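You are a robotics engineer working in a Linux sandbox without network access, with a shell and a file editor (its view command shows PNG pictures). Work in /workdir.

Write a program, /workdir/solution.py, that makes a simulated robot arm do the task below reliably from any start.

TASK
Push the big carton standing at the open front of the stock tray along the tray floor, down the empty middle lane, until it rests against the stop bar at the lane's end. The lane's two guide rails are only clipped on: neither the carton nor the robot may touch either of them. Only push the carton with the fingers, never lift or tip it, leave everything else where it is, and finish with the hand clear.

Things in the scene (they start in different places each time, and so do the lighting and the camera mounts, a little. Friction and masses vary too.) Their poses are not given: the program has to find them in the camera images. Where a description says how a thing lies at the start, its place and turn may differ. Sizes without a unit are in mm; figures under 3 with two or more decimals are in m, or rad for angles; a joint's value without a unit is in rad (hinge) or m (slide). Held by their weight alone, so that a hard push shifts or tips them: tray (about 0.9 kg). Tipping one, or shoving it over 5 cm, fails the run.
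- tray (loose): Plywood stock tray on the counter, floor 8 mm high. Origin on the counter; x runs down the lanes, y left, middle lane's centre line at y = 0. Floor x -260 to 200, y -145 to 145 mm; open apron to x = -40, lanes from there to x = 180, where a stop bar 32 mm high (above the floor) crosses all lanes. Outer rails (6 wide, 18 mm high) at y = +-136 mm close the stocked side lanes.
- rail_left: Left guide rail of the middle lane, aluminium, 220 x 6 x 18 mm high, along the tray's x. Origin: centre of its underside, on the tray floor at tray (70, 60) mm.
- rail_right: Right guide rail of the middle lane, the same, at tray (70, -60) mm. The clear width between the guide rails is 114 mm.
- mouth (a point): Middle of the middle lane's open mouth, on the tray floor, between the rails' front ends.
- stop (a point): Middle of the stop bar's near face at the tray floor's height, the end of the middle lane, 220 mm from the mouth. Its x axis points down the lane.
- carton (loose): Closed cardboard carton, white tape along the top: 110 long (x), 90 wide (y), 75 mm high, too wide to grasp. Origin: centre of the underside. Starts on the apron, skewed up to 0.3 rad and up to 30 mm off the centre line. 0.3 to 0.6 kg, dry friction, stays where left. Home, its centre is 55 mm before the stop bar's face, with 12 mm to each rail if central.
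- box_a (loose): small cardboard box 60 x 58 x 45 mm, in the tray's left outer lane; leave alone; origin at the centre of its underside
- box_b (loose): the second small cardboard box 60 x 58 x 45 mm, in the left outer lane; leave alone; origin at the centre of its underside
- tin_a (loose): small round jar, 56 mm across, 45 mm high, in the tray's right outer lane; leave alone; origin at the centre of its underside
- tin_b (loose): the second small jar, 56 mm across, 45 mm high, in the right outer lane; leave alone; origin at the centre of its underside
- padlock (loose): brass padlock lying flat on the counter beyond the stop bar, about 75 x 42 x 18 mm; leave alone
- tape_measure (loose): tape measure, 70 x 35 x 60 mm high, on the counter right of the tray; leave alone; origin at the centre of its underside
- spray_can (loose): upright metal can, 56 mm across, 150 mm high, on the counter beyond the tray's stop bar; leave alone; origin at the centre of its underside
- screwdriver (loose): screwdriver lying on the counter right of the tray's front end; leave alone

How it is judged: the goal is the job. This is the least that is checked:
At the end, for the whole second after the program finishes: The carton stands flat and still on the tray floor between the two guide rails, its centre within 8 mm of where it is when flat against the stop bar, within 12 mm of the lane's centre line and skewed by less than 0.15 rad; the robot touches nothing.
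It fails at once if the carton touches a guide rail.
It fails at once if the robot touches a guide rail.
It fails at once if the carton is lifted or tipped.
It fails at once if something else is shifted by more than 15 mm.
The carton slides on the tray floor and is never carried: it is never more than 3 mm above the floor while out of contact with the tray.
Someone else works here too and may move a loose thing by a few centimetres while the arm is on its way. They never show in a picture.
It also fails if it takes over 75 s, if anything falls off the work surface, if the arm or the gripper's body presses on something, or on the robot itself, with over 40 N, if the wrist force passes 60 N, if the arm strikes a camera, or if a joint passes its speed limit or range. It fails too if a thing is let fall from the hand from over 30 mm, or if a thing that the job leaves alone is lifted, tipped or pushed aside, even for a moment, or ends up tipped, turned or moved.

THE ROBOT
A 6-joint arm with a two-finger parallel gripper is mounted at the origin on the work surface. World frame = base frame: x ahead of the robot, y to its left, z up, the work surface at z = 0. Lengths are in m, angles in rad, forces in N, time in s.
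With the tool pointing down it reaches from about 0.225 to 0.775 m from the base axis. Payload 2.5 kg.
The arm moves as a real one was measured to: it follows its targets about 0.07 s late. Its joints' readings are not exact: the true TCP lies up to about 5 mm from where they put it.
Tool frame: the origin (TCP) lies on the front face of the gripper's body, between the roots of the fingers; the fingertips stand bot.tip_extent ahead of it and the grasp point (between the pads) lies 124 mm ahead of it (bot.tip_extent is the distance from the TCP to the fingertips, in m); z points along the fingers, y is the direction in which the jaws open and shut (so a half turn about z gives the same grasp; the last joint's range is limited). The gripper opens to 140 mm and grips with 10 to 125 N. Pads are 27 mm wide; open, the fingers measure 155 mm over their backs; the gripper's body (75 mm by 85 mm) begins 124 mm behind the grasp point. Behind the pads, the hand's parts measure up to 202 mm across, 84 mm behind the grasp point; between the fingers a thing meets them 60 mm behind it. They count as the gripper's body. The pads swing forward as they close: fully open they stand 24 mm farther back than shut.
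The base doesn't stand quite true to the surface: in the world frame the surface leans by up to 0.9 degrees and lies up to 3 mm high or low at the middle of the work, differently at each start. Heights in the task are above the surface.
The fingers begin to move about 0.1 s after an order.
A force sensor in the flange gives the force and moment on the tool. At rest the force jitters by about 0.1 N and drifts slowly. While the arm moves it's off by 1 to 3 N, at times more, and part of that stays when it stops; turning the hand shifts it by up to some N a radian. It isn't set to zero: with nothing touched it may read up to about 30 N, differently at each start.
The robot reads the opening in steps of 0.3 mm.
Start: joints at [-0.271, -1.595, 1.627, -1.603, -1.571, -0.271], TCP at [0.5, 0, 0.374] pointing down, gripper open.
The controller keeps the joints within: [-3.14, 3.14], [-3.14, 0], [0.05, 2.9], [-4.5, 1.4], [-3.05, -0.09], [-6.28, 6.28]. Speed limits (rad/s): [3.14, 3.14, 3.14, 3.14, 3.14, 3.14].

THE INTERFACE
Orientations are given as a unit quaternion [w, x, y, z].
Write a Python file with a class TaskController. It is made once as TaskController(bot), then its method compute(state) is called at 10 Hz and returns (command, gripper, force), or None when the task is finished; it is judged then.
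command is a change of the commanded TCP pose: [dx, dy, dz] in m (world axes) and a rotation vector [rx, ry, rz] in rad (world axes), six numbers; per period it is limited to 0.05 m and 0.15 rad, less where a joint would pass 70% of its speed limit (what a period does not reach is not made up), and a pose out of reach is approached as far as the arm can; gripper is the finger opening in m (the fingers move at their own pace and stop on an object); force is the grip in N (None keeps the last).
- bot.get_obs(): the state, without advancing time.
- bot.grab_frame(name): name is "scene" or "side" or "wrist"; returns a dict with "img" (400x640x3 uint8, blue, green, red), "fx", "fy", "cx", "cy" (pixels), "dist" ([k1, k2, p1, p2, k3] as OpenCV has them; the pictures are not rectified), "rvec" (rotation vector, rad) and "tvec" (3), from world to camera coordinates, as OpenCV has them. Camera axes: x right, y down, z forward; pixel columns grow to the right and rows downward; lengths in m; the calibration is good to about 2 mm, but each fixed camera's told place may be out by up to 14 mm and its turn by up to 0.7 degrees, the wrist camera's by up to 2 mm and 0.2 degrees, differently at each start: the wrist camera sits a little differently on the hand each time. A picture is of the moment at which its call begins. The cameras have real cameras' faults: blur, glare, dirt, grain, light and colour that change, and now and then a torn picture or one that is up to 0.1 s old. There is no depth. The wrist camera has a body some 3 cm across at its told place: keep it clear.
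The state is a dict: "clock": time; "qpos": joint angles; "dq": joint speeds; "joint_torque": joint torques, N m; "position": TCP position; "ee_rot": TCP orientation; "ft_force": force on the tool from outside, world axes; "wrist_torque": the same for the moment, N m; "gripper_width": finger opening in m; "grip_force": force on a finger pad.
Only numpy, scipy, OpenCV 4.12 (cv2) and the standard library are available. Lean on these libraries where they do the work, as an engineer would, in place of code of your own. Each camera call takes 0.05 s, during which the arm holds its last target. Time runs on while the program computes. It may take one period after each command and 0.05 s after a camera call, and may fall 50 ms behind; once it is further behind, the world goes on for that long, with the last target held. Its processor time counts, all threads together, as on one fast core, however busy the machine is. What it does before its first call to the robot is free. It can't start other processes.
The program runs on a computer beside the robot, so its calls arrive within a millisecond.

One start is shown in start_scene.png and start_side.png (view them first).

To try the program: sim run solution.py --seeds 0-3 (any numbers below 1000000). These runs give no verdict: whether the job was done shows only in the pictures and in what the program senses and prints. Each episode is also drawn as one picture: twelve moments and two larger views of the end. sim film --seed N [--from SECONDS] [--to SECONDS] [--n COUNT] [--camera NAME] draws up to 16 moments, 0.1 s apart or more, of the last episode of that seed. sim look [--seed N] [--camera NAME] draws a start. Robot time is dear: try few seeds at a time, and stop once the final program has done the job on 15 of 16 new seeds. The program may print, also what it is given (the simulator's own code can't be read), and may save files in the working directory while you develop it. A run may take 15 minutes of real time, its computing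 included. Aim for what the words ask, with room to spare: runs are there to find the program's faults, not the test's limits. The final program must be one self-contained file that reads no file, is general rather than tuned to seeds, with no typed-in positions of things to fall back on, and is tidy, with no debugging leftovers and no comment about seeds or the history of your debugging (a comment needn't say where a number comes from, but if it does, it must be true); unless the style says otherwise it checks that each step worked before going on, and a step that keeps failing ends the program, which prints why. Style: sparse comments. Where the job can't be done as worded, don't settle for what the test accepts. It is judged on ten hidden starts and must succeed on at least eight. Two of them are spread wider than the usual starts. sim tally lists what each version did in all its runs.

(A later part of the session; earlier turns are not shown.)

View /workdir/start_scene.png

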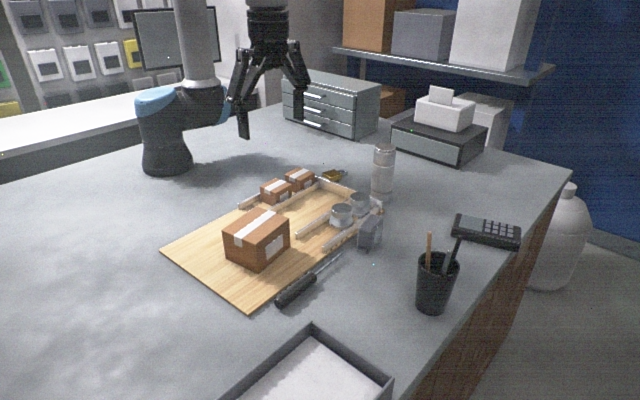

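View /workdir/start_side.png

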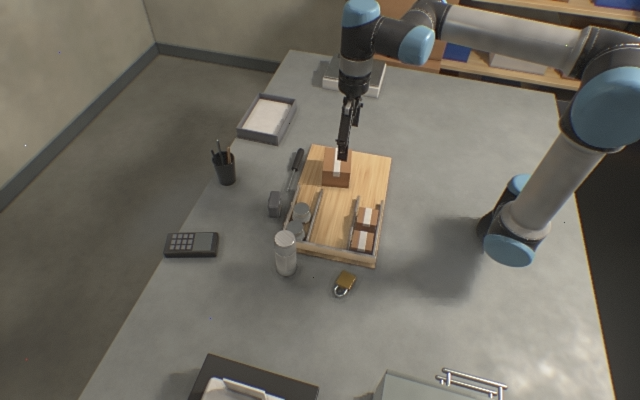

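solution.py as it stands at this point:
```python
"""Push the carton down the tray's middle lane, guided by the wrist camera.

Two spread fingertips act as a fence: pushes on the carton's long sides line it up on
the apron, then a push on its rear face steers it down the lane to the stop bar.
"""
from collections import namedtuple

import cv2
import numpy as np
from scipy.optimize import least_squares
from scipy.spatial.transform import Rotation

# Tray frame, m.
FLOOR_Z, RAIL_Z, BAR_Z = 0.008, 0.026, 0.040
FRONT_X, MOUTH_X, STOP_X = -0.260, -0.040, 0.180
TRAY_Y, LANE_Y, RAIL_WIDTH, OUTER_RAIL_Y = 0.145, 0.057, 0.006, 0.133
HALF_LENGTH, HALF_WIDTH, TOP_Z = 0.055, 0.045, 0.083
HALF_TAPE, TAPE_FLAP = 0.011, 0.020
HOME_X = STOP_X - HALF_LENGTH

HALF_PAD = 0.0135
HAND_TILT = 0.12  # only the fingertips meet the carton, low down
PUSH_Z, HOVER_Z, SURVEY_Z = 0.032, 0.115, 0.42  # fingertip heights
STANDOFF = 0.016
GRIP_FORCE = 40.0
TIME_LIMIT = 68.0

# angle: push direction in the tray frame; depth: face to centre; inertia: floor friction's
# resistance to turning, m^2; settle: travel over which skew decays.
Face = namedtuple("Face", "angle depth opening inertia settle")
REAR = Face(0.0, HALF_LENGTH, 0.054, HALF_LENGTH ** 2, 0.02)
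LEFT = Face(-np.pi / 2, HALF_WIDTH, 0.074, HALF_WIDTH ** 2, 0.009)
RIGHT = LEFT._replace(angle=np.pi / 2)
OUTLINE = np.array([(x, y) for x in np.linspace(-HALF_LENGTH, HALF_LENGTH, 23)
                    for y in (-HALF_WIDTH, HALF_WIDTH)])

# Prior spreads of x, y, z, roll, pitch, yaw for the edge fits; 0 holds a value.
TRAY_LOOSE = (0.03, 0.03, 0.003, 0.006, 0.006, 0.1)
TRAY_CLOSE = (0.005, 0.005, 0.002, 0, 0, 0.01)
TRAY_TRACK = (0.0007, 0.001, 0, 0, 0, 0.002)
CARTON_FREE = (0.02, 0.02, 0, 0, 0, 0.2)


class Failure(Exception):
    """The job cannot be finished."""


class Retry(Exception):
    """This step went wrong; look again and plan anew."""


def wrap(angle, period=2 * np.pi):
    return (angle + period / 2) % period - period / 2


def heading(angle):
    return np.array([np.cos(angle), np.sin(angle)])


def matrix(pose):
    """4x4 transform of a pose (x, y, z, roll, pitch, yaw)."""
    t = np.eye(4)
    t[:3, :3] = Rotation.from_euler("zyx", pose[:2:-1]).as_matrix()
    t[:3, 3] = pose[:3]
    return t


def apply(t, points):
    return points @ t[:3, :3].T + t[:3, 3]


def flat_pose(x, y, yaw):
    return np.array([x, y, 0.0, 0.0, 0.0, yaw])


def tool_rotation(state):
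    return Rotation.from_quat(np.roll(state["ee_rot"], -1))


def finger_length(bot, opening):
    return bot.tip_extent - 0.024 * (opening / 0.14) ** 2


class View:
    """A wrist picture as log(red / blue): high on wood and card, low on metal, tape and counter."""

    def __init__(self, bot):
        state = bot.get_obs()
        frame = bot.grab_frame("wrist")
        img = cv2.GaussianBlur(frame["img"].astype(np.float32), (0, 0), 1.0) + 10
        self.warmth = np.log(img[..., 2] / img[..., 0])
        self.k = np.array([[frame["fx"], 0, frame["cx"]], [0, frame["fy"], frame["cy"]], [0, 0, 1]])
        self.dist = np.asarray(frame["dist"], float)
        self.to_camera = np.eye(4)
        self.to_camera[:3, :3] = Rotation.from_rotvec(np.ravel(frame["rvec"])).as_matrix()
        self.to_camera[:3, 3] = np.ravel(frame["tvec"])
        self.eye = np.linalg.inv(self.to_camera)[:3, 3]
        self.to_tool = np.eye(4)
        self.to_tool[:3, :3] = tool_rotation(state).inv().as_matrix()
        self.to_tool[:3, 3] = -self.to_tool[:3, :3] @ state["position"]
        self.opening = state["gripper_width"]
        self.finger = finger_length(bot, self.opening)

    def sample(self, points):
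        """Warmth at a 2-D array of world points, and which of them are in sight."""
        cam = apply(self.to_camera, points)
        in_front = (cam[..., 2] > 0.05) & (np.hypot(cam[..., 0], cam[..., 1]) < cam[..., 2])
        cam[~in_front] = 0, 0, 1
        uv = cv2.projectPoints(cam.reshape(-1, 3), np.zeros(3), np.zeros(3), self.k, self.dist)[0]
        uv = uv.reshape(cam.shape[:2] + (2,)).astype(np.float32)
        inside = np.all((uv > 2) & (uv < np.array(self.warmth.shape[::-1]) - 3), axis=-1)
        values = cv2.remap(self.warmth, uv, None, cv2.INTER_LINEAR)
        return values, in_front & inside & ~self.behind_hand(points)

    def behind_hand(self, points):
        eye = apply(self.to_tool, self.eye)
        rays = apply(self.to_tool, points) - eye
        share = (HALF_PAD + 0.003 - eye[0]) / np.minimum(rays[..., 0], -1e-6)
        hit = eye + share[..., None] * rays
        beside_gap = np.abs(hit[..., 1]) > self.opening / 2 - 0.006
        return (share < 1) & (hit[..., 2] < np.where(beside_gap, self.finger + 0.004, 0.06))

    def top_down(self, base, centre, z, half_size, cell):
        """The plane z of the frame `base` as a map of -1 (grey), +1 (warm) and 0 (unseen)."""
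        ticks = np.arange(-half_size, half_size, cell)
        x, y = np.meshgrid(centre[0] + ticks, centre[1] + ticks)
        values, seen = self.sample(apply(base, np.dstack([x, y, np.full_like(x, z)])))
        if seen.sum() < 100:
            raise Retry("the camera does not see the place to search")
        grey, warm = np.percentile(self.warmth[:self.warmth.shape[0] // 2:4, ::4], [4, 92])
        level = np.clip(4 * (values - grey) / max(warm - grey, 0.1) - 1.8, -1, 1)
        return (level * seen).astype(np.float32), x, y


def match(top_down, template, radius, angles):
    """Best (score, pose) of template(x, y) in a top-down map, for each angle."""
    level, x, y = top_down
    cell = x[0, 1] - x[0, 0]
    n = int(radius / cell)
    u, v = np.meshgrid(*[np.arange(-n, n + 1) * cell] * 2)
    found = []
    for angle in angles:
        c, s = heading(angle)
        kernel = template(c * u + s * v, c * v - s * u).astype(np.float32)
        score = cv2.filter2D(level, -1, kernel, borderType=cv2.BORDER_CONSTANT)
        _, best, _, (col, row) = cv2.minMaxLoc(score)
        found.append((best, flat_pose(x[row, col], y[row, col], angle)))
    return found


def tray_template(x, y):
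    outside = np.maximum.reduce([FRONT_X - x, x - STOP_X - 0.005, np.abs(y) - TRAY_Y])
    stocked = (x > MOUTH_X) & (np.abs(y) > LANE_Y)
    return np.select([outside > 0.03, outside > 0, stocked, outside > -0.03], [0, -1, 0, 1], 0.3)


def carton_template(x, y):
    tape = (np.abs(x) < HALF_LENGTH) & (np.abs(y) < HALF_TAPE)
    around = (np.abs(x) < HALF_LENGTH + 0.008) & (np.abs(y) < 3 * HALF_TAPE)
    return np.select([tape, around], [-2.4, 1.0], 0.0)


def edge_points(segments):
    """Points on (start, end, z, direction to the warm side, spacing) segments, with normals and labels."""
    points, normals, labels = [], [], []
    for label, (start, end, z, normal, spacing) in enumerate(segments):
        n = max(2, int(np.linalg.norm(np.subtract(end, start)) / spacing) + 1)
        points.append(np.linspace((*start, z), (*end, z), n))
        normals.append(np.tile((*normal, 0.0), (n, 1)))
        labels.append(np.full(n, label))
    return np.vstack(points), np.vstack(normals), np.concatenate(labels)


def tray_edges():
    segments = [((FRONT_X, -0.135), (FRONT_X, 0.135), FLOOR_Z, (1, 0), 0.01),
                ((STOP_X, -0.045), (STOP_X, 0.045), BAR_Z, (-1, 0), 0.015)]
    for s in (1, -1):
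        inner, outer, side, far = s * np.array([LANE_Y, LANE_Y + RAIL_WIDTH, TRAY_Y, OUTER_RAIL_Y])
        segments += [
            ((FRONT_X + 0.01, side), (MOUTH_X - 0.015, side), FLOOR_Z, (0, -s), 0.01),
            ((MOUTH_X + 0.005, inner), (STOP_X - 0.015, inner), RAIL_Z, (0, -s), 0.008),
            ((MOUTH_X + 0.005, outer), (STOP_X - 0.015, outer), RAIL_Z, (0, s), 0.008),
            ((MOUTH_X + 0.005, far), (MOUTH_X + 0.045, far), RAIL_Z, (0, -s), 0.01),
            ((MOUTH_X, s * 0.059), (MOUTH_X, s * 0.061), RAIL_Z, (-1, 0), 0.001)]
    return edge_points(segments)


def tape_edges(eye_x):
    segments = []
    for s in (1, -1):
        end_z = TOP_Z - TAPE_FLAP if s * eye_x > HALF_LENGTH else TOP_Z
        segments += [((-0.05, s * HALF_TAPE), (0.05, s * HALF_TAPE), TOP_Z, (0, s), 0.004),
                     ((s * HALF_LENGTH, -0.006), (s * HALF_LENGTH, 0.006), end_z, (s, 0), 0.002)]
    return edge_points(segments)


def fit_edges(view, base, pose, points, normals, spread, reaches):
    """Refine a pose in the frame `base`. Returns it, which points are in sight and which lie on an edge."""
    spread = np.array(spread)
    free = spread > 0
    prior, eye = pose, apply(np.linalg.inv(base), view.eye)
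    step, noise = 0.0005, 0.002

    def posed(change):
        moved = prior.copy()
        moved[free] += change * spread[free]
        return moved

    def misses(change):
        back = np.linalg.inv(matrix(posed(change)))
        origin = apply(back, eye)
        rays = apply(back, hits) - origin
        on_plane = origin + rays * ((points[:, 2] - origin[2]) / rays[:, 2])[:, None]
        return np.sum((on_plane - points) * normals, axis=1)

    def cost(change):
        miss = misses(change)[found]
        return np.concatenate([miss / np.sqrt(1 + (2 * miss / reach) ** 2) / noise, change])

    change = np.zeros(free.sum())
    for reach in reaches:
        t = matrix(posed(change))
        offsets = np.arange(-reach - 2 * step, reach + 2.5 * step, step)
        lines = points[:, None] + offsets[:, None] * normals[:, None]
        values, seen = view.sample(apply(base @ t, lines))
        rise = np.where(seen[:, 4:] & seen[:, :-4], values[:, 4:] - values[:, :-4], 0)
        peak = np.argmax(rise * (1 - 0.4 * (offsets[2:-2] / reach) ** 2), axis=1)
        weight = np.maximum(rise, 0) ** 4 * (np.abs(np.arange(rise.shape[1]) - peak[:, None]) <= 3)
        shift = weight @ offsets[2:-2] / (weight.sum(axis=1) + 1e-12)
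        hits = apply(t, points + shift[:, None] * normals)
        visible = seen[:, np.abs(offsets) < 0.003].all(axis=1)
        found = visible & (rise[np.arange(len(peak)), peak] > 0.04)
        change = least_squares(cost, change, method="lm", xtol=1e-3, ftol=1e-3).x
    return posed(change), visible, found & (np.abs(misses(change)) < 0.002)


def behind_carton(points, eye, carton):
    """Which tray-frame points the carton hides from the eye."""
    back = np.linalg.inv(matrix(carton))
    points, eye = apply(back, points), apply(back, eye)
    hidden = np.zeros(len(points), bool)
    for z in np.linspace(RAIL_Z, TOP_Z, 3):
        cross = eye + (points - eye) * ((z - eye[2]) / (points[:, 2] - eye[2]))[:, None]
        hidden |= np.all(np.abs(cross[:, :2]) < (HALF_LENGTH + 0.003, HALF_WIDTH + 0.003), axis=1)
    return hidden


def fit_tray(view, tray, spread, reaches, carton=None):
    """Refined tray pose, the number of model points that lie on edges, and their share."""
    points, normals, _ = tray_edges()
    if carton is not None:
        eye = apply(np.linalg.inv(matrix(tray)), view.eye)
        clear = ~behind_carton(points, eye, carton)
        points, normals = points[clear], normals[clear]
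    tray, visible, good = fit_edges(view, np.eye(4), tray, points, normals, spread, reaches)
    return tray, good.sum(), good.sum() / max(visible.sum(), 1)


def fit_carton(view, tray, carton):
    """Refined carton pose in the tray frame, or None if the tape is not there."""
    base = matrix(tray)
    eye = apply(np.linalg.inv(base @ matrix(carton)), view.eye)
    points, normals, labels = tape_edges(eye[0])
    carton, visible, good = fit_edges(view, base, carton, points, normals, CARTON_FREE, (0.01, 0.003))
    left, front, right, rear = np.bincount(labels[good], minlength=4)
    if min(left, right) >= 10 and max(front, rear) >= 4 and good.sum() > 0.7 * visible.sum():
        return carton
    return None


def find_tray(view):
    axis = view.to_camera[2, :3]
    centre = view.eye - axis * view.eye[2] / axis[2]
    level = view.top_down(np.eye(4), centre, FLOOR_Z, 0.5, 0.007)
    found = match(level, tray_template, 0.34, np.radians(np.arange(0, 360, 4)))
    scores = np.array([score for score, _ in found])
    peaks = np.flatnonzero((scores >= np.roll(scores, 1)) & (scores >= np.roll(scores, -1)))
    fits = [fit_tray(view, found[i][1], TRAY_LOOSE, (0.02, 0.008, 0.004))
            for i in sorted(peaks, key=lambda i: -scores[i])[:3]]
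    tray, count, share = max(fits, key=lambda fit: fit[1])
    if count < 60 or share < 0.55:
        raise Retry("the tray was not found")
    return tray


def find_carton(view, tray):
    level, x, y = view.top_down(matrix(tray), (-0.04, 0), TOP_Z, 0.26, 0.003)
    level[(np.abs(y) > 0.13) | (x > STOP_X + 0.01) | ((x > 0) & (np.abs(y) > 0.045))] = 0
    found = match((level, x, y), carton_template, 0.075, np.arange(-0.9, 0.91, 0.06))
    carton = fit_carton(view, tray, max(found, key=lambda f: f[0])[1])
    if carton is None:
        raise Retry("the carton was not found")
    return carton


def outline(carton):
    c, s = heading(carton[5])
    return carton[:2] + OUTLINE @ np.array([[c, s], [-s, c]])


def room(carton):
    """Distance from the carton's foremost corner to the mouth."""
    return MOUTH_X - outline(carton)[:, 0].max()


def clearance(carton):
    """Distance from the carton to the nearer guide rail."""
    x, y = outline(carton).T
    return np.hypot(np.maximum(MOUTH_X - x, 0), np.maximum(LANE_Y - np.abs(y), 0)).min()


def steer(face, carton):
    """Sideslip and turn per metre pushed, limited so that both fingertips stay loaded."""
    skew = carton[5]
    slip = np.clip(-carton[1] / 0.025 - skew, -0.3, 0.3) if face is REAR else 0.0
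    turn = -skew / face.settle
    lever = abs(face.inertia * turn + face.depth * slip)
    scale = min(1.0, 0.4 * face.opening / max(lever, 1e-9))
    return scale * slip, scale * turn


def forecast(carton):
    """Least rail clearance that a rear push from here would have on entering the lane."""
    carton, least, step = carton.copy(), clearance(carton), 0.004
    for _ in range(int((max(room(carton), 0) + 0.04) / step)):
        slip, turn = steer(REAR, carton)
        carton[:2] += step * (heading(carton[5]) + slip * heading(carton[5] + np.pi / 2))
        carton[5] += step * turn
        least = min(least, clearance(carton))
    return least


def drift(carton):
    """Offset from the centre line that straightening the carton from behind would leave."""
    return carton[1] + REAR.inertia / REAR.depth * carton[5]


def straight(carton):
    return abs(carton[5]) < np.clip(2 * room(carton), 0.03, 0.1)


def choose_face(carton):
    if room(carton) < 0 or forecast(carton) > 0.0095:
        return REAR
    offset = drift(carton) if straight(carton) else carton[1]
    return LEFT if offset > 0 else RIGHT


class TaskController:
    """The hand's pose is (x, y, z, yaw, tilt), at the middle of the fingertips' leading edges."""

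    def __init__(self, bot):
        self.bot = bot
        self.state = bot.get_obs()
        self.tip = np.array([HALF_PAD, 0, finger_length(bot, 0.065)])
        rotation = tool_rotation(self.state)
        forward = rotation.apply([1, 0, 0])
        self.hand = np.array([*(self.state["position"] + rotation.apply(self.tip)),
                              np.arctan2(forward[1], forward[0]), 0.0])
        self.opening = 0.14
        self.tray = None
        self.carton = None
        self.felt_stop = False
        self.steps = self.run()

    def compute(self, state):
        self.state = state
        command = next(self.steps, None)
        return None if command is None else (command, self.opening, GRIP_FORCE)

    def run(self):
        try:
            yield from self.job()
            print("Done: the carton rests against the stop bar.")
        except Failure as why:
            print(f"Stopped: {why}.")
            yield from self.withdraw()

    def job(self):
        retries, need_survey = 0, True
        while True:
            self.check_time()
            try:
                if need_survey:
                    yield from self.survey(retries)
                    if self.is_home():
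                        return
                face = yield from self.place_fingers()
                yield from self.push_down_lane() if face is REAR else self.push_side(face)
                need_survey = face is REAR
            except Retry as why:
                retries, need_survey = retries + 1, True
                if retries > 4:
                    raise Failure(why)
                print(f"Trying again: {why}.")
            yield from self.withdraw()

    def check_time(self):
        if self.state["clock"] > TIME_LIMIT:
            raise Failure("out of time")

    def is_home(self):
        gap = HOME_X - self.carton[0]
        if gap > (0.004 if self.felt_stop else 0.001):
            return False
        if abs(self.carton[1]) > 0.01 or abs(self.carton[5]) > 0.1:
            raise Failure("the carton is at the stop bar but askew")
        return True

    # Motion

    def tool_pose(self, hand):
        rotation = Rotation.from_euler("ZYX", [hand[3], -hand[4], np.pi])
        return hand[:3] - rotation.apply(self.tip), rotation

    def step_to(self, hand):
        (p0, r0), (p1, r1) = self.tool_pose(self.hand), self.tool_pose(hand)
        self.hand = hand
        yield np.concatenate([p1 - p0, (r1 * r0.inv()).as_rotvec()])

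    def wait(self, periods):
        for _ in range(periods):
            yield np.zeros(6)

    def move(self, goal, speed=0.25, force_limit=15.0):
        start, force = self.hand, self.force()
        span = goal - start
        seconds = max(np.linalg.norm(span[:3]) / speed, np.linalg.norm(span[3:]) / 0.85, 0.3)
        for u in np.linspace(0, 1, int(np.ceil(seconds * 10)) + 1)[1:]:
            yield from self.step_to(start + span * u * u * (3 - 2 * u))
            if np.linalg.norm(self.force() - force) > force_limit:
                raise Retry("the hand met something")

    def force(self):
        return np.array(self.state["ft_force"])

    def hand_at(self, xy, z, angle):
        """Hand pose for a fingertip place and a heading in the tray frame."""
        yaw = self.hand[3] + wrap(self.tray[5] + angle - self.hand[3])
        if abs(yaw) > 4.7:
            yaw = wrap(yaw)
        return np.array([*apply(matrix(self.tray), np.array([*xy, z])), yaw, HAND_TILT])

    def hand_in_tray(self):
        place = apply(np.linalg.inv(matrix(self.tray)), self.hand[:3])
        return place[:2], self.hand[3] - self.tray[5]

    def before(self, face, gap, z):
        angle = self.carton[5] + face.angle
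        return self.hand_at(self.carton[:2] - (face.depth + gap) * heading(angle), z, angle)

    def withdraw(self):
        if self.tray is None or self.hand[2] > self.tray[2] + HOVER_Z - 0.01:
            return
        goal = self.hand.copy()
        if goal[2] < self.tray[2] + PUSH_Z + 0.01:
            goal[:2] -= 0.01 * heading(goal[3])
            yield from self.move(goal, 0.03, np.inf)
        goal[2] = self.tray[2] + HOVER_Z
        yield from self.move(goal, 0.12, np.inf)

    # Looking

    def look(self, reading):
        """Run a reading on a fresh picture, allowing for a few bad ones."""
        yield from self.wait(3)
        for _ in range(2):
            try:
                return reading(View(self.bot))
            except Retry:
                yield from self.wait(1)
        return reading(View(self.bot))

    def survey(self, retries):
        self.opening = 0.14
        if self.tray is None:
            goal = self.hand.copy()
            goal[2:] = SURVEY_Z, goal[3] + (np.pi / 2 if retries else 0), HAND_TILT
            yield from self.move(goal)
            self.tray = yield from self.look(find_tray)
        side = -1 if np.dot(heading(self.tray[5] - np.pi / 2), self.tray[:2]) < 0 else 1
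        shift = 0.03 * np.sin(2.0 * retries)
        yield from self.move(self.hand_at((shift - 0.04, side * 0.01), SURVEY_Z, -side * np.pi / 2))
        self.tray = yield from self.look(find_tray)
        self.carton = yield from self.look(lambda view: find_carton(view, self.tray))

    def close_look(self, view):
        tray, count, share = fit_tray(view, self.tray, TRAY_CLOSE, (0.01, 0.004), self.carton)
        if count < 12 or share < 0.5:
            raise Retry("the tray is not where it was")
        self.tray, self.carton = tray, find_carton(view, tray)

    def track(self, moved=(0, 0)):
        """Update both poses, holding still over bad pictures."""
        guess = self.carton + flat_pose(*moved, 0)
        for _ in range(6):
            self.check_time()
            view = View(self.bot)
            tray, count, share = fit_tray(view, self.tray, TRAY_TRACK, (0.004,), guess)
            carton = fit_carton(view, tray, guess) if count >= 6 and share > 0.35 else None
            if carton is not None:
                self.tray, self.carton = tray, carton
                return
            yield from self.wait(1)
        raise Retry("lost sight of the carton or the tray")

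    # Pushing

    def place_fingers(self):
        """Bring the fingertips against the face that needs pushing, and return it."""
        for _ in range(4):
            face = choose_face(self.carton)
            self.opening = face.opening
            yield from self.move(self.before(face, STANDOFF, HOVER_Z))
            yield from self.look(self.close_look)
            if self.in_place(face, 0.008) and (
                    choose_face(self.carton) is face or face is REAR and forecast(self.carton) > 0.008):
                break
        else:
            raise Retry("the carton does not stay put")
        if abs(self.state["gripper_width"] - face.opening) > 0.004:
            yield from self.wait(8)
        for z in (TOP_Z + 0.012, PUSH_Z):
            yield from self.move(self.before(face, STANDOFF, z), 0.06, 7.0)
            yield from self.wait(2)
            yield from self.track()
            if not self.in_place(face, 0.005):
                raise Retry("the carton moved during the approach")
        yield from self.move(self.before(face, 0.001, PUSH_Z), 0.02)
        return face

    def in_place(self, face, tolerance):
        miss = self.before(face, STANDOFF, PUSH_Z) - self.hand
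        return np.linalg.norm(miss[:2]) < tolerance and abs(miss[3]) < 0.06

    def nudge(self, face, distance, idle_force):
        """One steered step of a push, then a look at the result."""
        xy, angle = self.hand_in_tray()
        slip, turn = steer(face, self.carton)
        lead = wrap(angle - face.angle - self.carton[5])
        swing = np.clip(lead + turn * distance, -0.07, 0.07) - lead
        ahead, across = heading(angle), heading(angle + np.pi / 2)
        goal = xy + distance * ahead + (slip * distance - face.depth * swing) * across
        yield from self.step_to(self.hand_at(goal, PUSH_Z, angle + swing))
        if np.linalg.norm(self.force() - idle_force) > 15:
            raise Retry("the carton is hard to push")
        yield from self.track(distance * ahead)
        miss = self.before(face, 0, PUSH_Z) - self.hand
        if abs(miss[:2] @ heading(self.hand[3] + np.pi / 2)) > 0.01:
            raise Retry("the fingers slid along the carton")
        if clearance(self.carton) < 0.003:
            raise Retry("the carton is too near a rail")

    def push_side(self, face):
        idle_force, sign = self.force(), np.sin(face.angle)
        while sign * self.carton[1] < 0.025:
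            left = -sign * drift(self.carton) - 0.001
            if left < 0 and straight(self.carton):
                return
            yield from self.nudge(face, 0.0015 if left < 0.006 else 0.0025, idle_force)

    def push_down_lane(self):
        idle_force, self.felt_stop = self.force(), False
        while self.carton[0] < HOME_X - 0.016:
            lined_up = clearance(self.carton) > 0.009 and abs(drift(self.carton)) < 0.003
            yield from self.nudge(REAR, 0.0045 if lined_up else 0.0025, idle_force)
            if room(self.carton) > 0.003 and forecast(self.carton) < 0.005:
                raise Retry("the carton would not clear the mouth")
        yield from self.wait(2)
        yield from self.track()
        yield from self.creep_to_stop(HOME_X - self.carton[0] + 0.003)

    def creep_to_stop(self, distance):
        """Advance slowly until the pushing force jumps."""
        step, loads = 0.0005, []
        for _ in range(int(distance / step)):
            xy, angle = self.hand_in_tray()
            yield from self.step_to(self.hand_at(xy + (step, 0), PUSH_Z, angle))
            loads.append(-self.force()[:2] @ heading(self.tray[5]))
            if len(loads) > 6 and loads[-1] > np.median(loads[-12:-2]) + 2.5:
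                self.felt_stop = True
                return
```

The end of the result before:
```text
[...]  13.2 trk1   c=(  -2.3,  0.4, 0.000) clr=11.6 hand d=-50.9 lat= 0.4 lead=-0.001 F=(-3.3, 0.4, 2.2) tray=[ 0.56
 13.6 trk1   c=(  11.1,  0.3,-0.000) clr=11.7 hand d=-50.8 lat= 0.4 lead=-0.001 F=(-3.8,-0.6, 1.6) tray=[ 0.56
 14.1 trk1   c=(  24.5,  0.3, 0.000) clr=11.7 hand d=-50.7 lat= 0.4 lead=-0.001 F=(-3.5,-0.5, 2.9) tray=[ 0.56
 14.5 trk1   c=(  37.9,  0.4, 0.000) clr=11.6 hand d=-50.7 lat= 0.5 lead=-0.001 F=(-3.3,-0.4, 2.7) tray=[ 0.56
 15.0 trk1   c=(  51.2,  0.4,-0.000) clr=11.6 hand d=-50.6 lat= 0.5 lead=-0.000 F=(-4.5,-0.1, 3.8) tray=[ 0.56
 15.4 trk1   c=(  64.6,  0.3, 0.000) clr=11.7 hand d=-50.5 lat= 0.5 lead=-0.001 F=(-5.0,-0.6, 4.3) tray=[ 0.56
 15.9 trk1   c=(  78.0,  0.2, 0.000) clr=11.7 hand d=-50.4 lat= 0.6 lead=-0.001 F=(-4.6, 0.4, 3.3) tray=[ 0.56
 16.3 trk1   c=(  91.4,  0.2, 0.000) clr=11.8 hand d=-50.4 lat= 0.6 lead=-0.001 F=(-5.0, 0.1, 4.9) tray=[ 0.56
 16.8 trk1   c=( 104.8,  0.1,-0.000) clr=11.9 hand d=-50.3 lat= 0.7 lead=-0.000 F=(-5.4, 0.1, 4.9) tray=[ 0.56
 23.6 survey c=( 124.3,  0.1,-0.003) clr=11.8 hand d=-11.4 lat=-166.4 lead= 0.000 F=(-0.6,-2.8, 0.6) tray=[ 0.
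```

```bash
cd /workdir; python3 - <<'E'
s=open('solution.py').read()
def rep(a,b):
    global s
    assert s.count(a)==1,a
    s=s.replace(a,b)
rep('''        if count < 12 or share < 0.5:
            raise Retry("the tray is not where it was")
        self.tray, self.carton = tray, find_carton(view, tray)
''','''        if count < 12 or share < 0.5:
            raise Retry("the tray is not where it was")
        carton = fit_carton(view, tray, self.carton)
        if carton is None:
            raise Retry("the carton is not where it was")
        self.tray, self.carton = tray, carton
''')
rep('''        idle_force, self.felt_stop = self.force(), False
        while self.carton[0] < HOME_X - 0.016:
''','''        idle_force, eased_at, self.felt_stop = self.force(), self.carton[0], False
        while self.carton[0] < HOME_X - 0.016:
            if self.carton[0] > eased_at + 0.06:
                eased_at = self.carton[0]
                yield from self.ease_off()
''')
rep('''    def creep_to_stop(''','''    def ease_off(self):
        """Let go briefly, so that fingertip friction cannot lift or jam the carton on a leaning floor."""
        touching, clear = self.hand, self.hand.copy()
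        clear[:2] -= 0.003 * heading(clear[3])
        yield from self.move(clear)
        yield from self.move(touching)

    def creep_to_stop(''')
rep("0.004 if self.felt_stop else 0.001","0.004 if self.felt_stop else 0.002")
rep('''        retries, need_survey = 0, True
        while True:
            self.check_time()
''','''        retries, need_survey = 0, True
        for _ in range(12):
            self.check_time()
''')
rep('''            yield from self.withdraw()

    def check_time''','''            yield from self.withdraw()
        raise Failure("the pushes do not bring the carton home")

    def check_time''')
open('solution.py','w').write(s)
E
cat solution.py tail.py > dev.py; sim run dev.py --seeds 2-7
```

```text
seed 2: stopped at 53.09 s: the program stopped with an error, or used up its computing time (53.09 s, 0.94 s of it while the program computed)
  peaks (forces smoothed over 0.04 s; joint_speed as a share of its limit): {'wrist_N': 8.76, 'joint_speed': 0.53}
  printed:
    Traceback (most recent call last):
      File "/workdir/dev.py", line 368, in compute
        command = next(self.steps, None)
      File "/workdir/dev.py", line 635, in run
        open(n+'.txt','w').write('\n'.join(s.lines)+'\n'); pickle.dump(s.bot.frames,open(n+'.pkl','wb'))
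                                                           ~~~~~~~~~~~^^^^^^^^^^^^^^^^^^^^^^^^^^^^^^^^^^
    OSError: [Errno 27] File too large
      2.5 survey c=(-134.9, 14.4,-0.271) clr=33.0 hand d=-20.4 lat=93.3 lead= 0.271 F=(-0.2,-1.8,-6.4) tray=[ 0.5107  0.0207 -0.0001 -0.002  -0.0036  1.3727]
      4.4 hover  c=(-137.9, 14.3,-0.269) clr=35.8 hand d=-67.9 lat= 0.1 lead=-0.000 F=( 0.0, 0.0, 0.0) tray=[ 0.51    0.0208  0.0005 -0.002  -0.0036  1.3712]
    Trying again: lost sight of the carton or the tray.
     20.0 survey c=(  34.4, -0.2,-0.004) clr=11.6 hand d=-10.2 lat=-48.2 lead= 0.001 F=( 0.5,-1.3,-0.9) tray=[ 0.5106  0.0208 -0.0002 -0.003  -0.0027  1.3737]
     22.2 hover  c=(  31.6, -0.1,-0.001) clr=11.9 hand d=-68.2 lat= 0.2 lead=-0.000 F=( 0.0, 0.0, 0.0) tray=[ 0.5107  0.0208 -0.0005 -0.003  -0.0027  1.3714]
    Trying again: lost sight of the carton or the tray.
     28.9 survey c=(  34.6, -0.2,-0.003) clr=11.7 hand d=-10.0 lat=-96.9 lead= 0.001 F=(-0.0,-0.9, 0.1) tray=[ 0.5105  0.0204  0.0001 -0.0021 -0.0027  1.3735]
     31.2 hover  c=(  32.0, -0.1,-0.001) clr=11.9 hand d=-68.5 lat= 0.0 lead= 0.000 F=( 0.0, 0.0, 0.0) tray=[ 0.5106  0.0204 -0.0004 -0.0021 -0.0027  1.3715]
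    Trying again: lost sight of the carton or the tray.
     37.9 survey c=(  34.2, -0.2,-0.004) clr=11.5 hand d= -9.9 lat=-83.2 lead= 0.002 F=( 0.8,-0.3,-0.5) tray=[ 0.5105  0.0206  0.0001 -0.0029 -0.0024  1.3736]
     40.1 hover  c=(  31.8, -0.1,-0.001) clr=11.8 hand d=-68.6 lat= 0.1 lead=-0.001 F=( 0.0, 0.0, 0.0) tray=[ 0.5106  0.0206 -0.0003 -0.0029 -0.0024  1.3717]
    Trying again: lost sight of the carton or the tray.
     46.8 survey c=(  34.2, -0.2,-0.004) clr=11.6 hand d= -9.7 lat=-45.1 lead= 0.002 F=( 1.8,-2.3,-0.2) tray=[ 0.5106  0.0209 -0.0002 -0.0034 -0.0028  1.3732]
     49.1 hover  c=(  31.4, -0.1,-0.001) clr=11.8 hand d=-68.2 lat= 0.1 lead=-0.001 F=( 0.0, 0.0, 0.0) tray=[ 0.5107  0.0209 -0.0004 -0.0034 -0.0028  1.3714]
    Stopped: lost sight of the carton or the tray.
    min clearance 0.010750870930141357 missed frames 7
    data/run_1799214904.98
seed 3: ran (27.91 s, 0.56 s of it while the program computed)
  peaks (forces smoothed over 0.04 s; joint_speed as a share of its limit): {'wrist_N': 7.13, 'joint_speed': 0.49}
  printed:
      2.5 survey c=(-153.7, -1.5,-0.207) clr=56.8 hand d=-37.4 lat=110.1 lead= 0.208 F=( 2.0,-0.8,-0.2) tray=[ 0.5861  0.0861  0.0005 -0.0017 -0.0029  1.619 ]
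      4.6 hover  c=(-157.4, -1.2,-0.208) clr=60.0 hand d=-66.0 lat=-1.7 lead=-0.000 F=( 0.0, 0.0, 0.0) tray=[ 0.5835  0.0851  0.0021 -0.0017 -0.0029  1.6206]
    creep to go 12.3 went 12.0 True [3.3, 3.3, 3.5, 3.0, 3.0, 3.1, 3.1, 3.1, 2.9, 3.2, 4.3, 6.6]
     26.5 survey c=( 123.9,  0.0, 0.000) clr=11.9 hand d=-10.6 lat=-164.4 lead=-0.000 F=( 2.2, 0.6,-0.6) tray=[ 0.5858  0.0858  0.001  -0.0013 -0.0027  1.6203]
    Done: the carton rests against the stop bar.
    min clearance 0.01142711507115779 missed frames 0
    data/run_1799214852.58
seed 4: ran (34.26 s, 0.56 s of it while the program computed)
  peaks (forces smoothed over 0.04 s; joint_speed as a share of its limit): {'wrist_N': 6.72, 'joint_speed': 0.42}
  printed:
      2.4 survey c=(-134.5, -6.5,-0.201) clr=43.8 hand d=-35.0 lat=89.7 lead= 0.201 F=(-5.1,-1.0,-1.8) tray=[ 0.5109  0.0322  0.0044 -0.003  -0.0012  1.3729]
      6.3 hover  c=(-134.8, -6.4,-0.200) clr=44.0 hand d=-63.7 lat=-4.1 lead= 0.001 F=( 0.0,-0.0, 0.0) tray=[ 0.5072  0.0298  0.0046 -0.003  -0.0012  1.3712]
      9.8 side   c=(-133.7,  3.5,-0.054) clr=38.1 hand d=-45.1 lat=-0.3 lead= 0.009 F=(-2.7, 0.7,-0.8) tray=[ 0.5065  0.0297  0.0046 -0.003  -0.0012  1.3712]
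     13.2 hover  c=(-131.2,  3.7,-0.047) clr=35.9 hand d=-73.5 lat= 0.3 lead=-0.007 F=( 0.0, 0.0, 0.0) tray=[ 0.5066  0.0297  0.0066 -0.003  -0.0012  1.3709]
    creep to go 12.1 went 13.5 True [2.7, 3.1, 3.0, 3.3, 3.6, 3.4, 3.8, 3.7, 3.8, 3.4, 4.3, 6.8]
     32.8 survey c=( 124.8, -1.0,-0.008) clr=10.5 hand d=-10.3 lat=-164.7 lead=-0.001 F=(-4.2, 0.2,-0.6) tray=[ 0.5105  0.0313  0.0022 -0.0043 -0.0023  1.377 ]
    Done: the carton rests against the stop bar.
    min clearance 0.011448222729221476 missed frames 0
    data/run_1799214865.31
seed 5: ran (34.8 s, 0.65 s of it while the program computed)
  peaks (forces smoothed over 0.04 s; joint_speed as a share of its limit): {'wrist_N': 9.09, 'joint_speed': 0.43}
  printed:
      2.5 survey c=(-156.5, -5.9,-0.272) clr=61.9 hand d=-46.8 lat=108.3 lead= 0.272 F=( 0.9,-4.8,-1.3) tray=[ 0.5171  0.033  -0.0022 -0.0007 -0.0008  1.4645]
      6.3 hover  c=(-158.3, -5.1,-0.271) clr=62.9 hand d=-66.2 lat=-3.9 lead=-0.002 F=( 0.0,-0.0, 0.0) tray=[ 0.5116  0.0328 -0.002  -0.0007 -0.0008  1.4659]
     10.0 side   c=(-156.0,  7.1,-0.098) clr=57.8 hand d=-46.5 lat=-0.6 lead= 0.015 F=(-2.2, 0.4, 0.1) tray=[ 0.5106  0.0328 -0.002  -0.0007 -0.0008  1.4665]
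     13.3 hover  c=(-156.7,  7.5,-0.088) clr=58.8 hand d=-72.9 lat= 2.3 lead=-0.010 F=( 0.0, 0.0, 0.0) tray=[ 0.5128  0.035  -0.0003 -0.0007 -0.0008  1.4673]
    creep to go 8.9 went 8.0 True [3.6, 3.6, 3.9, 3.9, 3.9, 4.2, 4.2, 4.6, 3.8, 4.2, 6.0, 8.4]
     33.3 survey c=( 124.7, -0.7,-0.004) clr=11.1 hand d=-12.7 lat=-163.3 lead= 0.001 F=( 0.4, 2.8, 0.2) tray=[ 0.517   0.0328 -0.0025 -0.0017 -0.0011  1.4662]
    Done: the carton rests against the stop bar.
    min clearance 0.011666715770717859 missed frames 0
    data/run_1799214862.13
seed 6: ran (24.8 s, 0.6 s of it while the program computed)
  peaks (forces smoothed over 0.04 s; joint_speed as a share of its limit): {'wrist_N': 9.25, 'joint_speed': 0.51}
  printed:
      2.6 survey c=(-120.9,  8.3,-0.111) clr=23.5 hand d=-10.1 lat=79.8 lead= 0.108 F=(-2.6, 5.4, 0.4) tray=[ 0.4589  0.1097  0.0049 -0.001  -0.0019  1.5197]
      4.7 hover  c=(-121.5,  7.3,-0.109) clr=24.5 hand d=-70.4 lat=-0.7 lead=-0.001 F=( 0.0, 0.0, 0.0) tray=[ 0.4572  0.1098  0.0076 -0.001  -0.0019  1.5187]
    creep to go 9.8 went 10.5 True [3.0, 3.0, 3.3, 3.3, 3.7, 3.4, 3.2, 3.3, 3.1, 3.2, 5.3, 8.4]
     23.4 survey c=( 125.8, -1.5,-0.008) clr=10.1 hand d= -9.2 lat=-166.4 lead= 0.001 F=( 3.6, 2.2,-0.8) tray=[ 0.4591  0.1091  0.0026 -0.0018 -0.0014  1.5205]
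    Done: the carton rests against the stop bar.
    min clearance 0.01064501410029297 missed frames 0
    data/run_1799214956.47
seed 7: ran (34.03 s, 0.58 s of it while the program computed)
  peaks (forces smoothed over 0.04 s; joint_speed as a share of its limit): {'wrist_N': 9.35, 'joint_speed': 0.45}
  printed:
      2.8 survey c=(-148.3, 24.4, 0.191) clr=62.8 hand d= 34.9 lat=104.8 lead=-0.195 F=( 1.3,-3.7, 0.5) tray=[ 0.5705  0.172   0.0035  0.0002 -0.001   1.4422]
      4.5 hover  c=(-148.2, 23.3, 0.189) clr=62.7 hand d=-61.1 lat=-0.2 lead= 0.002 F=( 0.0, 0.0, 0.0) tray=[ 0.5696  0.1721  0.0034  0.0002 -0.001   1.4414]
      9.1 side   c=(-147.2, -0.3, 0.003) clr=53.4 hand d=-43.8 lat= 0.5 lead=-0.001 F=(-4.7,-0.1, 3.5) tray=[ 0.5699  0.1721  0.0034  0.0002 -0.001   1.4412]
     12.5 hover  c=(-148.4, -0.3, 0.004) clr=54.6 hand d=-68.4 lat=-1.6 lead=-0.001 F=( 0.0, 0.0, 0.0) tray=[ 0.5681  0.1709  0.0051  0.0002 -0.001   1.4407]
    creep to go 10.4 went 10.0 True [3.7, 3.9, 4.2, 4.0, 4.2, 3.5, 3.8, 3.6, 3.6, 3.2, 4.8, 7.5]
     32.6 survey c=( 125.0, -3.8,-0.009) clr= 7.7 hand d=-10.1 lat=-166.4 lead=-0.000 F=( 1.4,-0.6, 0.3) tray=[ 0.5692  0.1716  0.003  -0.0003 -0.0025  1.4489]
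    Done: the carton rests against the stop bar.
    min clearance 0.011668681846190972 missed frames 0
    data/run_1799215003.37
seed 2 drawn, picture: /workdir/pics/film_14_2.png
seed 3 drawn, picture: /workdir/pics/film_14_3.png
seed 4 drawn, picture: /workdir/pics/film_14_4.png
seed 5 drawn, picture: /workdir/pics/film_14_5.png
seed 6 drawn, picture: /workdir/pics/film_14_6.png
seed 7 drawn, picture: /workdir/pics/film_14_7.png
6 run
```

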